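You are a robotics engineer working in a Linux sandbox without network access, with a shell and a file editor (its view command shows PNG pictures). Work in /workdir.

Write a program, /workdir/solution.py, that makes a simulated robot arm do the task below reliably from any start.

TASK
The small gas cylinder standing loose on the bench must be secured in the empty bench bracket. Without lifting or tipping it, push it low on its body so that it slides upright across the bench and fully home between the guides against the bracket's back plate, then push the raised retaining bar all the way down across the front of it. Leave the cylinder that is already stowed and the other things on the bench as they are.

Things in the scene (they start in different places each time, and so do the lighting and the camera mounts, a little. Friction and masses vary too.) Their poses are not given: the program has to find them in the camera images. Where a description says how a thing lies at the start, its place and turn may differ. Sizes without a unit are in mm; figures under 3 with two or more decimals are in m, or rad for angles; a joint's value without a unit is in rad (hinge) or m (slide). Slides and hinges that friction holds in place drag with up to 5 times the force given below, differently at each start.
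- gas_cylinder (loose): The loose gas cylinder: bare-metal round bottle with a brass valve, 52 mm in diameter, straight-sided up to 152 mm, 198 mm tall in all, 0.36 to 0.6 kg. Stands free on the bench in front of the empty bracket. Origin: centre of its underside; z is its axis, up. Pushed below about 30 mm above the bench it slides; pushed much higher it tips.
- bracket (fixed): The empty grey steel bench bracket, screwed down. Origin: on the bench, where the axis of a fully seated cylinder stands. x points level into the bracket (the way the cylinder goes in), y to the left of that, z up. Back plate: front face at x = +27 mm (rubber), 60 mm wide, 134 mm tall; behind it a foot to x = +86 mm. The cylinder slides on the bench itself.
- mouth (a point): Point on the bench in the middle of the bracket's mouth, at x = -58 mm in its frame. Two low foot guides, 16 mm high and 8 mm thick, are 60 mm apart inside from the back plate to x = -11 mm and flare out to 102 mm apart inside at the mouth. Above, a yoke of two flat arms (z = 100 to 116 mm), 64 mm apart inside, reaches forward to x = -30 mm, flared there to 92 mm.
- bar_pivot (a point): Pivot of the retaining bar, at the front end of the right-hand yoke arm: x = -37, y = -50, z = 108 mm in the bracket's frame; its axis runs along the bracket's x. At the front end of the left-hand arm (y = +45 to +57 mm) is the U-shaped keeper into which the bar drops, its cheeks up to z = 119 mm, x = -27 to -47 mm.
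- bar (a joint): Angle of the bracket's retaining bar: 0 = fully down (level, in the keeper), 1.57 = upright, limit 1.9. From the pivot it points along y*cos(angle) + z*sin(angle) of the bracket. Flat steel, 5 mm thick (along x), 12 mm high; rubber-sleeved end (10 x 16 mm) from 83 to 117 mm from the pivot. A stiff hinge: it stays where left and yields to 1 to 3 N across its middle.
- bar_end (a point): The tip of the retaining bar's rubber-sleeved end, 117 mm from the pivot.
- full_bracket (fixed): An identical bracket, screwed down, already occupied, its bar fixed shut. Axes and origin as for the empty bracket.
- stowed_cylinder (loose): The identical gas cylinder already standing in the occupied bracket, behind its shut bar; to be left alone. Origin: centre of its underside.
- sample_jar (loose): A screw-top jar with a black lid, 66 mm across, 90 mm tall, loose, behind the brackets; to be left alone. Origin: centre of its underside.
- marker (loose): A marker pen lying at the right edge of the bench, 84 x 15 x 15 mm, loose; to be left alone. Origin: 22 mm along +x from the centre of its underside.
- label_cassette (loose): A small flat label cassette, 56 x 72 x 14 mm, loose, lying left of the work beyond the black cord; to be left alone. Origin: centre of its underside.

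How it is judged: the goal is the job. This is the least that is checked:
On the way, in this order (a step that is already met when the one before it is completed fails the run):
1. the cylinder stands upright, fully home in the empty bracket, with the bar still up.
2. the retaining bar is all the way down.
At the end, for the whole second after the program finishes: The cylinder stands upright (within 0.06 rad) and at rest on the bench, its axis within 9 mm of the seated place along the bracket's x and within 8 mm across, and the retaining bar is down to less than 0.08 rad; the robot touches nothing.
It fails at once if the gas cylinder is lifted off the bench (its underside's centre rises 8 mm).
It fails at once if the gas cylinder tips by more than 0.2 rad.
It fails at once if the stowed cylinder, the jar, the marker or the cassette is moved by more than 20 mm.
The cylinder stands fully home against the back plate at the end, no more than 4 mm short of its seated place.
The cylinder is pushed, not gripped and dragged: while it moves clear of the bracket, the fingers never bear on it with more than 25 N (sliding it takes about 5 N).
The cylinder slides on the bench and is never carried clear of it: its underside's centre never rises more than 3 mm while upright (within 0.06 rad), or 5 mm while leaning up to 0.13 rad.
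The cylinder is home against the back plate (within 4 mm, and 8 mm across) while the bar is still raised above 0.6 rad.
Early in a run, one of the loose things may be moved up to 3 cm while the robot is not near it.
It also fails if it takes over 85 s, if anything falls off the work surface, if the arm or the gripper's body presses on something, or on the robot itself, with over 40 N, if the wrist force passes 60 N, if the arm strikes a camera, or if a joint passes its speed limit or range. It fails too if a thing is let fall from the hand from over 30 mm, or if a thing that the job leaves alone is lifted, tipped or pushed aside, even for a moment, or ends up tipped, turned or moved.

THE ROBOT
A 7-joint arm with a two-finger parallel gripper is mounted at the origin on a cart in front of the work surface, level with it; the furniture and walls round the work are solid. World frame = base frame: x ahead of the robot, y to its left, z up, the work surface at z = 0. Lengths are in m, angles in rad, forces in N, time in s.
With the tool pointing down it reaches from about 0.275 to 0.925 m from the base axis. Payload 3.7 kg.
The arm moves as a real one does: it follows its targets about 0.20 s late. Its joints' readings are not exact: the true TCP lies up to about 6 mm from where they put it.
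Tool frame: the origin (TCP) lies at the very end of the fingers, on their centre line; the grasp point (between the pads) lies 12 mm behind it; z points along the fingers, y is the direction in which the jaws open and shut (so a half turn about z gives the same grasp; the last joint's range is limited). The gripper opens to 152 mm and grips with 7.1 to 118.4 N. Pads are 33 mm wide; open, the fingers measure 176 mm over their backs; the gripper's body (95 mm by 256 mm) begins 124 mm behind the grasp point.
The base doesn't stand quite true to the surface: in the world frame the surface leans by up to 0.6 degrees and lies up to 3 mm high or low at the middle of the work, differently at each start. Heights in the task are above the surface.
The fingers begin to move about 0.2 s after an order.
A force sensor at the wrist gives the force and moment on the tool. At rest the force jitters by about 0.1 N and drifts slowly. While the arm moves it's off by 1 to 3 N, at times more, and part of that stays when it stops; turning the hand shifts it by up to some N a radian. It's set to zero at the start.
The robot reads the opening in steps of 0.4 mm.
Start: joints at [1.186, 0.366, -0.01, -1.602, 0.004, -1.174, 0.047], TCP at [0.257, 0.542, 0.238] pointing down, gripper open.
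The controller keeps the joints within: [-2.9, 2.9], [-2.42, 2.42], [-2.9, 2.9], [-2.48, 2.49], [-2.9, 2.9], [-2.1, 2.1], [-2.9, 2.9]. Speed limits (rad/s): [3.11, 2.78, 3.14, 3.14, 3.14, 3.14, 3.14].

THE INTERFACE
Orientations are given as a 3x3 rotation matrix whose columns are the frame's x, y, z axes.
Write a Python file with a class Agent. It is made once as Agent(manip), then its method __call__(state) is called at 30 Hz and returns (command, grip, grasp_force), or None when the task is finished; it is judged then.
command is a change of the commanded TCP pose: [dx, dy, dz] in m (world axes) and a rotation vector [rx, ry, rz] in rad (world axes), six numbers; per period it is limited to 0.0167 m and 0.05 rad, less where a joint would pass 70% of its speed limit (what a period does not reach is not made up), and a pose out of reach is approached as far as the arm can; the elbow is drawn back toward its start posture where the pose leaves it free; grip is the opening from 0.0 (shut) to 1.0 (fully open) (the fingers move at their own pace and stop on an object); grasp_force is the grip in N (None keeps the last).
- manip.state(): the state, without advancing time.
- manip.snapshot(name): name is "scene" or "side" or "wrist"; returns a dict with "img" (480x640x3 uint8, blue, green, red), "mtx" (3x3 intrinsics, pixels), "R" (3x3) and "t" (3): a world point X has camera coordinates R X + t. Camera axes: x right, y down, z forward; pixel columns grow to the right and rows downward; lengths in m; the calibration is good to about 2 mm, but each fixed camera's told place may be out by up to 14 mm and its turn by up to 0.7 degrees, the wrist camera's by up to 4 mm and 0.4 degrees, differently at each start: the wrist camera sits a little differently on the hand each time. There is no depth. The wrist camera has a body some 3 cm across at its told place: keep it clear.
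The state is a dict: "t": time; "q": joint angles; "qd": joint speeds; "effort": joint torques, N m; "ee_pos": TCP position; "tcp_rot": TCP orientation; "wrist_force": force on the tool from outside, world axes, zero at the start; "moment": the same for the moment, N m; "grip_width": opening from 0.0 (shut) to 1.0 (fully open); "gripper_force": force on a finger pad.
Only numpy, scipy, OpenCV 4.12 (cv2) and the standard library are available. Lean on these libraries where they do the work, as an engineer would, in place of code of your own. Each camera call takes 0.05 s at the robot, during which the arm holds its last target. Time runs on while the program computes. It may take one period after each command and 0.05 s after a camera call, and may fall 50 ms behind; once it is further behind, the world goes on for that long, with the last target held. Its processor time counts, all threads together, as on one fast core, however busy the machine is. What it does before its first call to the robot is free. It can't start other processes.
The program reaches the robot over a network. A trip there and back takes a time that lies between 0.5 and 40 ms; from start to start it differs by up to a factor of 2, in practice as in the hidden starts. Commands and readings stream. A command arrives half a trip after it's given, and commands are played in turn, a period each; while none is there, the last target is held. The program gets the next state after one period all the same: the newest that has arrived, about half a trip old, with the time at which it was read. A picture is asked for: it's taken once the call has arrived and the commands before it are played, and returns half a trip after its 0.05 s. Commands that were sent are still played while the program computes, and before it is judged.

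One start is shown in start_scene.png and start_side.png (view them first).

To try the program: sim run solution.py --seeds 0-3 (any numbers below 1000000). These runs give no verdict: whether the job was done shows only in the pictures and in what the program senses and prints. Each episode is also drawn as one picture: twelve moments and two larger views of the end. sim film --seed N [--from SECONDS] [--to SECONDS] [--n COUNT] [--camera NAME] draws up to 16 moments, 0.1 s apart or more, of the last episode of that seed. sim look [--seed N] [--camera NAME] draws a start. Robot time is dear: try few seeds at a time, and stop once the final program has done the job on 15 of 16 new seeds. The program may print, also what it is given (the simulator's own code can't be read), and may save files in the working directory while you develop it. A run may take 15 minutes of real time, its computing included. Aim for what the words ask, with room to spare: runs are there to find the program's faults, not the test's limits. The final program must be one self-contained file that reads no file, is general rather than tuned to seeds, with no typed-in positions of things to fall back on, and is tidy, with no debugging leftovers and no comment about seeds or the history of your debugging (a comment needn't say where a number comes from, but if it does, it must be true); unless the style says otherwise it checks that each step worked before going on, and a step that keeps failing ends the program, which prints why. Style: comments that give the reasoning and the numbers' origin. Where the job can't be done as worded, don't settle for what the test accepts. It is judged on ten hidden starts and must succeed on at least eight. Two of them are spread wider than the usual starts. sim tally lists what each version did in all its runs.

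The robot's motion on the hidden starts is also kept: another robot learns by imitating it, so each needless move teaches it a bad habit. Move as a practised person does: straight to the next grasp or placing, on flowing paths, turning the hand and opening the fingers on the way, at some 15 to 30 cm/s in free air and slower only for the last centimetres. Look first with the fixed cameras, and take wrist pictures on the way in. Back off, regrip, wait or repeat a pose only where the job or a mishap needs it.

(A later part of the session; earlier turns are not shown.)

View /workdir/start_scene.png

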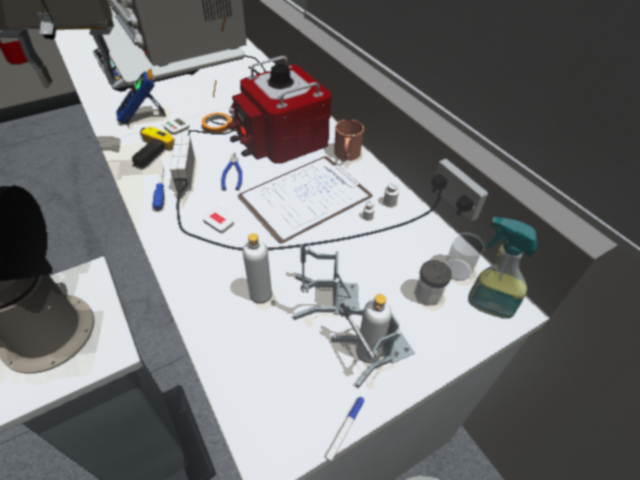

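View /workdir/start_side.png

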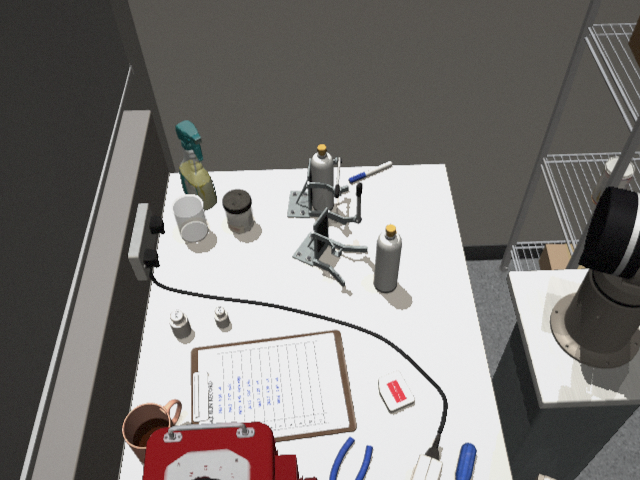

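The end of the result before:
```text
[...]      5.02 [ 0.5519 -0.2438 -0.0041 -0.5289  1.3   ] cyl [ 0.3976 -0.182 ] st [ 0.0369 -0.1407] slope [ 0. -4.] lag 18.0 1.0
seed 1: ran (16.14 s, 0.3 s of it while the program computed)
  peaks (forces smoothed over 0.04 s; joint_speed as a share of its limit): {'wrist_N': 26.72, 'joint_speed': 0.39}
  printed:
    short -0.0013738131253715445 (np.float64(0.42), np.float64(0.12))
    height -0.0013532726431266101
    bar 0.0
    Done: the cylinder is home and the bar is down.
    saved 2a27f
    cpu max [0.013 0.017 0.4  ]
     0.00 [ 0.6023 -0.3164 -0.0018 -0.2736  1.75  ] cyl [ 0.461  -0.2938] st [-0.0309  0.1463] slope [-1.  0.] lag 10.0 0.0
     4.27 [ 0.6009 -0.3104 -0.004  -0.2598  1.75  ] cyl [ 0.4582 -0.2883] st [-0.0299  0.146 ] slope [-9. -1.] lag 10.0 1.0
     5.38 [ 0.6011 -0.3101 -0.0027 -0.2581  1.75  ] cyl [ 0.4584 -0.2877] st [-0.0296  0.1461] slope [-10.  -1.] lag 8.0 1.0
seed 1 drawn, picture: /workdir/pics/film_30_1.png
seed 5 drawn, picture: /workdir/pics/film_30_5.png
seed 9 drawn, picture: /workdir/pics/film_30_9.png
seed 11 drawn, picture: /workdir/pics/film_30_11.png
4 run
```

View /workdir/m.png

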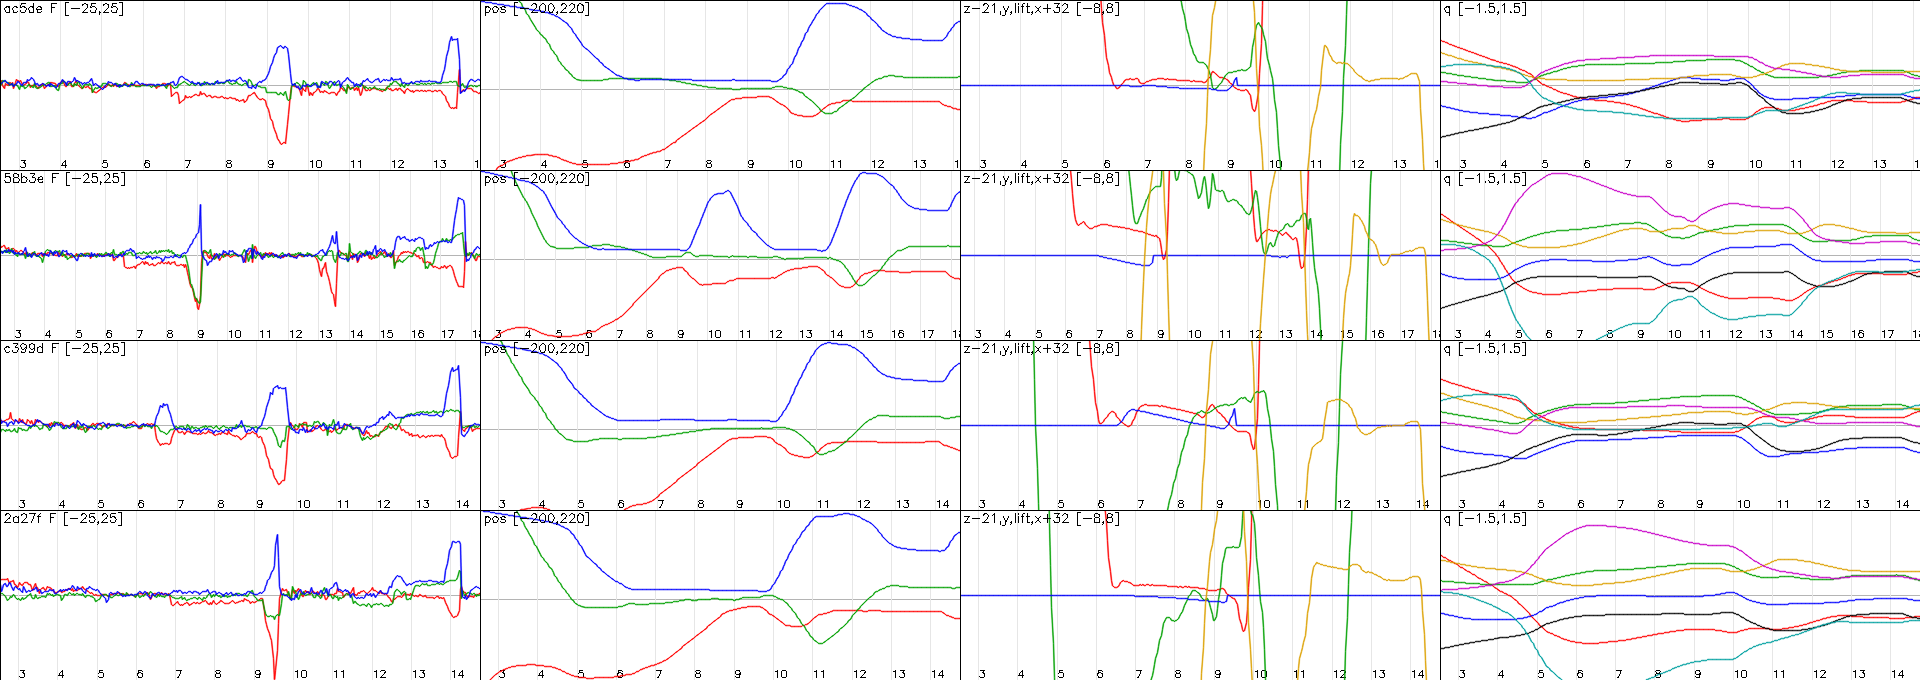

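```bash
cd /workdir; python3 an.py 2a27f 8.3 10.1 2;echo; python3 an.py 58b3e 6.9 9.6 2
```

View /workdir/m.png

```text
 8.35 cmd [-46.1  -0.1  22.9] is [-66.3  -0.1  22.4] [-14.8  24.1   6.9] F [-11.2  -1.9  -2.1] dr [ 0.  -1.  -0.4] [-0.66, 0.52, -0.03, -2.1, 1.02, -0.34, -1.33] 26.0 0
 8.42 cmd [-40.8  -0.1  22.9] is [-60.9   0.2  22.2] [-14.8  24.1   6.9] F [-10.7  -1.7  -1.5] dr [ 0.  -1.  -0.4] [-0.65, 0.52, -0.03, -2.09, 1.0, -0.34, -1.31] 26.0 0
 8.48 cmd [-35.6  -0.   22.8] is [-55.6   0.4  22.2] [-14.8  24.1   6.8] F [-10.6  -1.3  -2.6] dr [ 0.  -1.  -0.4] [-0.64, 0.53, -0.03, -2.08, 0.99, -0.34, -1.3] 26.0 0
 8.55 cmd [-31.4  -0.   22.8] is [-50.1   0.3  22.1] [-14.8  24.1   6.8] F [-11.1  -1.2  -2. ] dr [ 0.  -1.  -0.5] [-0.63, 0.53, -0.03, -2.06, 0.98, -0.34, -1.28] 26.0 0
 8.62 cmd [-28.2  -0.   22.8] is [-44.7   0.1  22.1] [-14.8  24.1   6.7] F [-10.8  -1.   -2.6] dr [ 0.  -1.  -0.5] [-0.63, 0.54, -0.03, -2.05, 0.97, -0.34, -1.26] 26.0 0
 8.68 cmd [-25.8  -0.   22.7] is [-39.4  -0.2  22. ] [-14.9  24.2   6.7] F [-10.4  -1.5  -2.4] dr [ 0.  -1.  -0.5] [-0.62, 0.54, -0.03, -2.04, 0.96, -0.34, -1.24] 26.0 0
 8.75 cmd [-24.   -0.   22.7] is [-34.7  -0.5  21.9] [-14.9  24.2   6.6] F [-9.8 -1.8 -2. ] dr [ 0.  -1.  -0.5] [-0.62, 0.54, -0.03, -2.04, 0.95, -0.34, -1.23] 26.0 0
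 8.82 cmd [-22.6  -0.   22.7] is [-31.2  -0.3  21.8] [-14.9  24.1   6.7] F [-10.4  -1.8  -1.4] dr [ 0.  -1.  -0.6] [-0.61, 0.55, -0.03, -2.03, 0.94, -0.34, -1.21] 26.0 0
 8.88 cmd [-21.4  -0.   22.7] is [-28.9  -0.8  21.7] [-14.9  24.1   6.7] F [-10.8  -1.2  -1.4] dr [ 0.  -1.  -0.6] [-0.61, 0.55, -0.03, -2.02, 0.93, -0.34, -1.2] 26.0 0
 8.95 cmd [-20.3  -0.   22.7] is [-27.2  -1.9  21.6] [-15.   24.1   6.7] F [-10.6  -0.2  -1.8] dr [ 0.  -1.  -0.6] [-0.61, 0.55, -0.03, -2.02, 0.92, -0.34, -1.19] 26.0 0
 9.02 cmd [-19.3  -0.   22.7] is [-25.9  -2.4  21.6] [-15.1  24.    6.7] F [-11.   -2.   -2.1] dr [ 0.  -1.  -0.6] [-0.61, 0.55, -0.03, -2.01, 0.91, -0.34, -1.18] 26.0 0
 9.08 cmd [-18.4  -0.   22.7] is [-24.1  -1.3  21.7] [-15.   24.    6.7] F [-10.4  -3.   -2.2] dr [ 0.  -1.  -0.6] [-0.61, 0.55, -0.03, -2.01, 0.9, -0.34, -1.17] 26.0 1
 9.15 cmd [-17.5  -0.   22.7] is [-22.3   0.7  21.8] [-14.8  24.    6.8] F [-10.   -3.1  -1.7] dr [ 0.  -1.  -0.7] [-0.61, 0.56, -0.02, -2.01, 0.9, -0.34, -1.17] 26.0 0
 9.22 cmd [-16.5  -0.   22.6] is [-20.8   2.9  21.8] [-14.7  24.    6.9] F [-9.9 -3.  -1.6] dr [ 0.  -1.  -0.7] [-0.61, 0.56, -0.02, -2.01, 0.89, -0.34, -1.16] 26.0 0
 9.28 cmd [-15.6  -0.   22.6] is [-20.    4.3  21.5] [-14.5  24.    7. ] F [-16.2  -7.    0. ] dr [ 0.  -0.9 -0.7] [-0.61, 0.56, -0.01, -2.01, 0.89, -0.34, -1.15] 26.0 0
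 9.35 cmd [-20.1   4.5  21.3] is [-19.5   4.5  21.3] [-14.5  23.9   6.9] F [-18.6  -7.8   1.8] dr [ 0.  -0.6  0. ] [-0.61, 0.56, -0.01, -2.01, 0.88, -0.34, -1.15] 26.0 0
 9.42 cmd [-22.8   4.5  21.3] is [-19.1   4.5  21. ] [-14.5  23.9   6.9] F [-21.3  -7.6   3.4] dr [ 0.  -0.4  0. ] [-0.61, 0.56, -0.01, -2.01, 0.87, -0.34, -1.14] 26.0 0
 9.48 cmd [-26.8   4.5  21.4] is [-18.7   4.5  20.8] [-14.5  23.9   6.9] F [-27.6  -8.    5.3] dr [ 0.  -0.3  0. ] [-0.62, 0.56, -0.01, -2.01, 0.87, -0.33, -1.13] 26.0 0
 9.55 cmd [-30.8   4.5  21.9] is [-18.    4.5  20.6] [-14.5  23.9   6.9] F [-30.9  -8.   12.1] dr [ 0.  -0.3  0. ] [-0.62, 0.56, 0.0, -2.01, 0.87, -0.33, -1.13] 26.0 0
 9.62 cmd [-35.2   4.5  23.1] is [-18.2   4.5  19.6] [-14.6  24.    6.9] F [-17.1  -7.5   8.8] dr [ 0.  -0.3  0. ] [-0.63, 0.56, 0.01, -2.01, 0.87, -0.32, -1.13] 26.0 0
 9.68 cmd [-40.7   4.5  26.6] is [-19.7   5.5  18.4] [-14.6  24.    6.9] F [-7.7 -3.9 -2.2] dr [ 0.  -0.3  0. ] [-0.63, 0.56, 0.02, -2.02, 0.87, -0.32, -1.14] 26.0 0
 9.75 cmd [-46.    4.5  33.5] is [-23.6   8.5  17.7] [-14.4  23.9   7.1] F [-7.5 -1.  -2.1] dr [ 0.  -0.2  0. ] [-0.64, 0.55, 0.03, -2.03, 0.87, -0.31, -1.14] 26.0 0
 9.82 cmd [-50.3   4.4  43.6] is [-28.8   9.5  18.7] [-14.4  23.9   7.1] F [-7.3 -1.3 -2.5] dr [0.  0.1 0. ] [-0.65, 0.54, 0.04, -2.04, 0.87, -0.31, -1.14] 26.0 0
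 9.88 cmd [-53.9   3.7  56.4] is [-34.6   9.2  22. ] [-14.6  23.9   7.2] F [-8.3 -0.6 -3.1] dr [0.  0.4 0. ] [-0.66, 0.53, 0.04, -2.05, 0.87, -0.31, -1.14] 26.0 0
 9.95 cmd [-57.1   1.6  71.3] is [-38.9   7.6  28.2] [-14.5  24.1   6.9] F [-8.6 -2.6 -3.9] dr [0.  0.4 0. ] [-0.66, 0.52, 0.04, -2.06, 0.86, -0.31, -1.14] 26.0 0
10.02 cmd [-59.6  -2.4  86.8] is [-42.9   6.8  37.3] [-14.6  24.2   6.9] F [-8.4 -0.6 -3.7] dr [0.2 0.4 0. ] [-0.66, 0.5, 0.04, -2.07, 0.84, -0.32, -1.12] 26.0 0
10.08 cmd [-61.6  -8.3 101.3] is [-47.5   3.6  48.6] [-14.8  24.3   6.9] F [-7.7 -1.5 -3. ] dr [0.3 0.4 0. ] [-0.65, 0.47, 0.02, -2.07, 0.82, -0.34, -1.1] 26.0 0

 6.96 cmd [-136.5   24.8   24.7] is [-152.    32.1   24.3] [-19.8  24.   11.4] F [-6.4 -4.  -0. ] dr [-0.3 -3.1 -0. ] [-0.66, 0.45, -0.1, -2.3, 1.4, -0.38, -1.68] 26.0 0
 7.03 cmd [-131.5   23.3   24.7] is [-148.8   31.4   24.4] [-19.7  24.   11.4] F [-6.2 -3.3 -1.5] dr [-0.3 -3.1 -0.1] [-0.66, 0.45, -0.1, -2.29, 1.39, -0.38, -1.67] 26.0 1
 7.09 cmd [-126.4   21.8   24.6] is [-145.    30.5   24.5] [-19.7  24.   11.4] F [-5.8 -3.2 -1.3] dr [-0.3 -3.1 -0.1] [-0.65, 0.45, -0.1, -2.28, 1.38, -0.38, -1.65] 26.0 1
 7.16 cmd [-121.2   20.4   24.6] is [-140.8   29.4   24.5] [-19.7  24.   11.4] F [-5.4 -3.4 -1.6] dr [-0.3 -3.1 -0.2] [-0.65, 0.46, -0.1, -2.27, 1.37, -0.38, -1.64] 26.0 0
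 7.22 cmd [-116.1   18.9   24.6] is [-136.    28.    24.5] [-19.7  24.1  11.5] F [-5.3 -2.9 -1.7] dr [-0.3 -3.1 -0.2] [-0.64, 0.46, -0.1, -2.26, 1.36, -0.38, -1.62] 26.0 0
 7.29 cmd [-111.    17.4   24.6] is [-131.2   26.7   24.5] [-19.7  24.1  11.5] F [-5.1 -3.4 -1.6] dr [-0.3 -3.1 -0.2] [-0.64, 0.47, -0.1, -2.25, 1.34, -0.38, -1.6] 26.0 0
 7.36 cmd [-105.8   15.9   24.6] is [-126.2   25.3   24.4] [-19.7  24.1  11.5] F [-5.4 -3.7 -1.3] dr [-0.3 -3.1 -0.3] [-0.63, 0.47, -0.1, -2.24, 1.33, -0.38, -1.58] 26.0 0
 7.42 cmd [-100.7   14.5   24.6] is [-121.1   23.8   24.4] [-19.7  24.1  11.5] F [-6.1 -3.  -1.4] dr [-0.3 -3.1 -0.3] [-0.63, 0.48, -0.1, -2.23, 1.32, -0.38, -1.56] 26.0 0
 7.49 cmd [-95.6  13.   24.5] is [-116.1   22.4   24.3] [-19.7  24.   11.5] F [-5.9 -3.5 -1.4] dr [-0.3 -3.1 -0.4] [-0.63, 0.48, -0.11, -2.21, 1.3, -0.39, -1.55] 26.0 0
 7.56 cmd [-90.5  11.5  24.5] is [-111.    20.9   24.2] [-19.7  24.   11.5] F [-6.1 -3.1 -1.3] dr [-0.3 -3.1 -0.4] [-0.62, 0.49, -0.11, -2.2, 1.29, -0.39, -1.53] 26.0 0
 7.62 cmd [-85.3  10.1  24.5] is [-105.9   19.4   24.2] [-19.7  24.   11.5] F [-6.1 -2.7 -1.5] dr [-0.3 -3.1 -0.4] [-0.62, 0.49, -0.11, -2.19, 1.28, -0.39, -1.51] 26.0 1
 7.69 cmd [-80.2   8.6  24.5] is [-100.8   17.9   24.1] [-19.7  24.   11.5] F [-5.6 -3.4 -1.5] dr [-0.3 -3.1 -0.5] [-0.62, 0.5, -0.11, -2.18, 1.26, -0.39, -1.49] 26.0 1
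 7.76 cmd [-75.1   7.1  24.5] is [-95.7  16.4  24.1] [-19.7  24.   11.5] F [-5.6 -2.6 -1.5] dr [-0.3 -3.1 -0.5] [-0.61, 0.5, -0.11, -2.17, 1.25, -0.39, -1.47] 26.0 0
 7.83 cmd [-69.9   5.7  24.4] is [-90.6  14.7  24. ] [-19.7  24.   11.5] F [-5.1 -2.6 -1.7] dr [-0.3 -3.1 -0.6] [-0.61, 0.51, -0.11, -2.16, 1.23, -0.39, -1.45] 26.0 0
 7.89 cmd [-64.8   4.4  24.4] is [-85.6  13.   24. ] [-19.7  24.   11.5] F [-5.7 -2.5 -2.2] dr [-0.3 -3.1 -0.6] [-0.61, 0.51, -0.11, -2.15, 1.22, -0.39, -1.44] 26.0 0
 7.96 cmd [-59.6   3.3  24.4] is [-80.6  11.2  23.9] [-19.7  24.   11.4] F [-5.3 -2.4 -0.9] dr [-0.3 -3.1 -0.7] [-0.61, 0.52, -0.11, -2.13, 1.21, -0.39, -1.42] 26.0 1
 8.03 cmd [-54.3   2.4  24.4] is [-75.6   9.3  23.8] [-19.8  24.   11.4] F [-5.7 -2.8 -1.3] dr [-0.3 -3.1 -0.7] [-0.61, 0.52, -0.11, -2.12, 1.19, -0.39, -1.4] 26.0 1
 8.09 cmd [-49.    1.9  24.3] is [-70.6   7.4  23.8] [-19.8  24.   11.4] F [-5.7 -3.  -1.3] dr [-0.3 -3.1 -0.7] [-0.6, 0.52, -0.11, -2.11, 1.18, -0.4, -1.38] 26.0 1
 8.16 cmd [-43.7   1.7  24.3] is [-65.5   5.6  23.7] [-19.9  24.   11.4] F [-5.3 -2.6 -1.2] dr [-0.3 -3.1 -0.8] [-0.6, 0.53, -0.11, -2.1, 1.17, -0.4, -1.37] 26.0 0
 8.22 cmd [-38.3   1.6  24.3] is [-60.6   3.8  23.6] [-19.9  24.   11.3] F [-5.3 -3.1 -1.3] dr [-0.3 -3.1 -0.8] [-0.6, 0.53, -0.11, -2.09, 1.15, -0.4, -1.35] 26.0 0
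 8.29 cmd [-33.4   1.5  24.3] is [-55.3   3.   23.6] [-19.9  24.   11.3] F [-5.8 -4.2 -0.4] dr [-0.3 -3.1 -0.9] [-0.6, 0.54, -0.11, -2.08, 1.14, -0.4, -1.33] 26.0 0
 8.36 cmd [-29.5   1.5  24.3] is [-49.7   3.   23.5] [-19.9  24.   11.3] F [-6.1 -3.8 -1. ] dr [-0.3 -3.1 -0.9] [-0.59, 0.54, -0.1, -2.07, 1.13, -0.4, -1.31] 26.0 0
 8.43 cmd [-26.6   1.5  24.2] is [-44.2   3.5  23.4] [-19.8  24.   11.4] F [-6.1 -4.  -1.3] dr [-0.3 -3.1 -0.9] [-0.59, 0.55, -0.1, -2.06, 1.11, -0.4, -1.3] 26.0 0
 8.49 cmd [-24.4   1.5  24.2] is [-39.    4.   23.4] [-19.8  24.   11.4] F [-5.9 -4.2 -0.4] dr [-0.3 -3.1 -1. ] [-0.59, 0.55, -0.1, -2.04, 1.1, -0.4, -1.28] 26.0 0
 8.56 cmd [-22.7   1.5  24.2] is [-34.5   4.4  23.3] [-19.7  24.   11.4] F [-5.8 -4.1 -0.2] dr [-0.3 -3.1 -1. ] [-0.59, 0.56, -0.09, -2.04, 1.09, -0.4, -1.26] 26.0 0
 8.62 cmd [-21.4   1.5  24.2] is [-30.9   4.9  23.2] [-19.7  24.   11.5] F [-6.  -4.1 -0.1] dr [-0.3 -3.1 -1. ] [-0.58, 0.56, -0.09, -2.03, 1.08, -0.4, -1.25] 26.0 0
 8.69 cmd [-20.2   1.6  24.2] is [-28.2   5.3  23.1] [-19.7  24.   11.5] F [-8.3 -6.3  0.5] dr [-0.3 -3.  -1. ] [-0.58, 0.56, -0.09, -2.02, 1.07, -0.4, -1.24] 26.0 0
 8.76 cmd [-19.1   1.6  24.2] is [-26.4   5.8  23. ] [-19.6  24.   11.5] F [-10.8  -9.9   1.7] dr [-0.3 -2.9 -1. ] [-0.58, 0.56, -0.09, -2.02, 1.06, -0.4, -1.23] 26.0 0
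 8.82 cmd [-18.2   1.6  24.2] is [-25.    6.1  23. ] [-19.6  23.9  11.5] F [-12.6 -12.4   2.5] dr [-0.3 -2.7 -0.8] [-0.58, 0.56, -0.08, -2.02, 1.06, -0.4, -1.22] 26.0 0
 8.89 cmd [-24.1   6.3  23. ] is [-23.5   6.3  22.9] [-19.5  23.9  11.5] F [-14.1 -14.2   3.9] dr [-0.3 -2.4  0. ] [-0.58, 0.56, -0.08, -2.02, 1.05, -0.4, -1.21] 26.0 0
 8.96 cmd [-26.9   6.4  23.1] is [-22.3   6.5  22.9] [-19.5  23.9  11.4] F [-16.7 -16.5   4.5] dr [-0.3 -2.2  0. ] [-0.58, 0.56, -0.08, -2.01, 1.04, -0.39, -1.2] 26.0 0
 9.03 cmd [-31.8   6.5  24.1] is [-21.4   6.4  22.7] [-19.4  23.9  11.3] F [-18.6 -17.3   5.6] dr [-0.3 -2.1  0. ] [-0.59, 0.56, -0.07, -2.01, 1.04, -0.39, -1.2] 26.0 0
 9.09 cmd [-38.4   6.7  26.9] is [-19.8   6.4  22.6] [-19.4  24.1  11.2] F [-17.7 -18.1   8.3] dr [-0.3 -2.1  0. ] [-0.59, 0.56, -0.06, -2.01, 1.04, -0.38, -1.2] 26.0 0
 9.16 cmd [-45.5   6.9  33. ] is [-20.4   7.3  21.6] [-19.5  24.   11.3] F [ -5.5 -11.3   0.8] dr [-0.3 -2.1  0. ] [-0.6, 0.56, -0.06, -2.02, 1.04, -0.38, -1.2] 26.0 0
 9.22 cmd [-51.9   7.1  42.7] is [-24.3  12.4  20.6] [-19.1  23.9  11.6] F [-1.7 -2.9 -1.1] dr [-0.3 -1.8  0. ] [-0.6, 0.56, -0.04, -2.03, 1.04, -0.38, -1.21] 26.0 1
 9.29 cmd [-56.5   7.2  55.2] is [-30.4  16.   21.6] [-18.9  23.7  11.8] F [-2.4 -2.7 -2.3] dr [-0.3 -0.8  0. ] [-0.61, 0.55, -0.04, -2.04, 1.04, -0.38, -1.21] 26.0 0
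 9.36 cmd [-59.3   7.3  68.2] is [-37.2  16.2  26.1] [-19.1  23.8  11.8] F [-3.8 -3.5 -3. ] dr [-0.3  0.2  0. ] [-0.61, 0.54, -0.03, -2.05, 1.04, -0.38, -1.21] 26.0 0
 9.43 cmd [-61.    7.4  81.5] is [-42.6  15.1  34.1] [-19.2  23.9  11.6] F [-2.9 -2.3 -2.4] dr [-0.1  0.7  0. ] [-0.61, 0.52, -0.04, -2.07, 1.02, -0.38, -1.19] 26.0 0
 9.49 cmd [-61.8   7.4  94.8] is [-47.4  11.6  45.3] [-19.5  24.1  11.6] F [-4.3 -3.9 -1.8] dr [0.3 0.7 0. ] [-0.61, 0.49, -0.05, -2.07, 1.0, -0.39, -1.17] 26.0 0
 9.56 cmd [-62.    7.4 108.1] is [-50.9   8.4  57.6] [-19.7  24.2  11.5] F [-2.5 -5.1 -0.8] dr [0.7 0.7 0. ] [-0.6, 0.47, -0.06, -2.07, 0.97, -0.41, -1.13] 26.0 0
```

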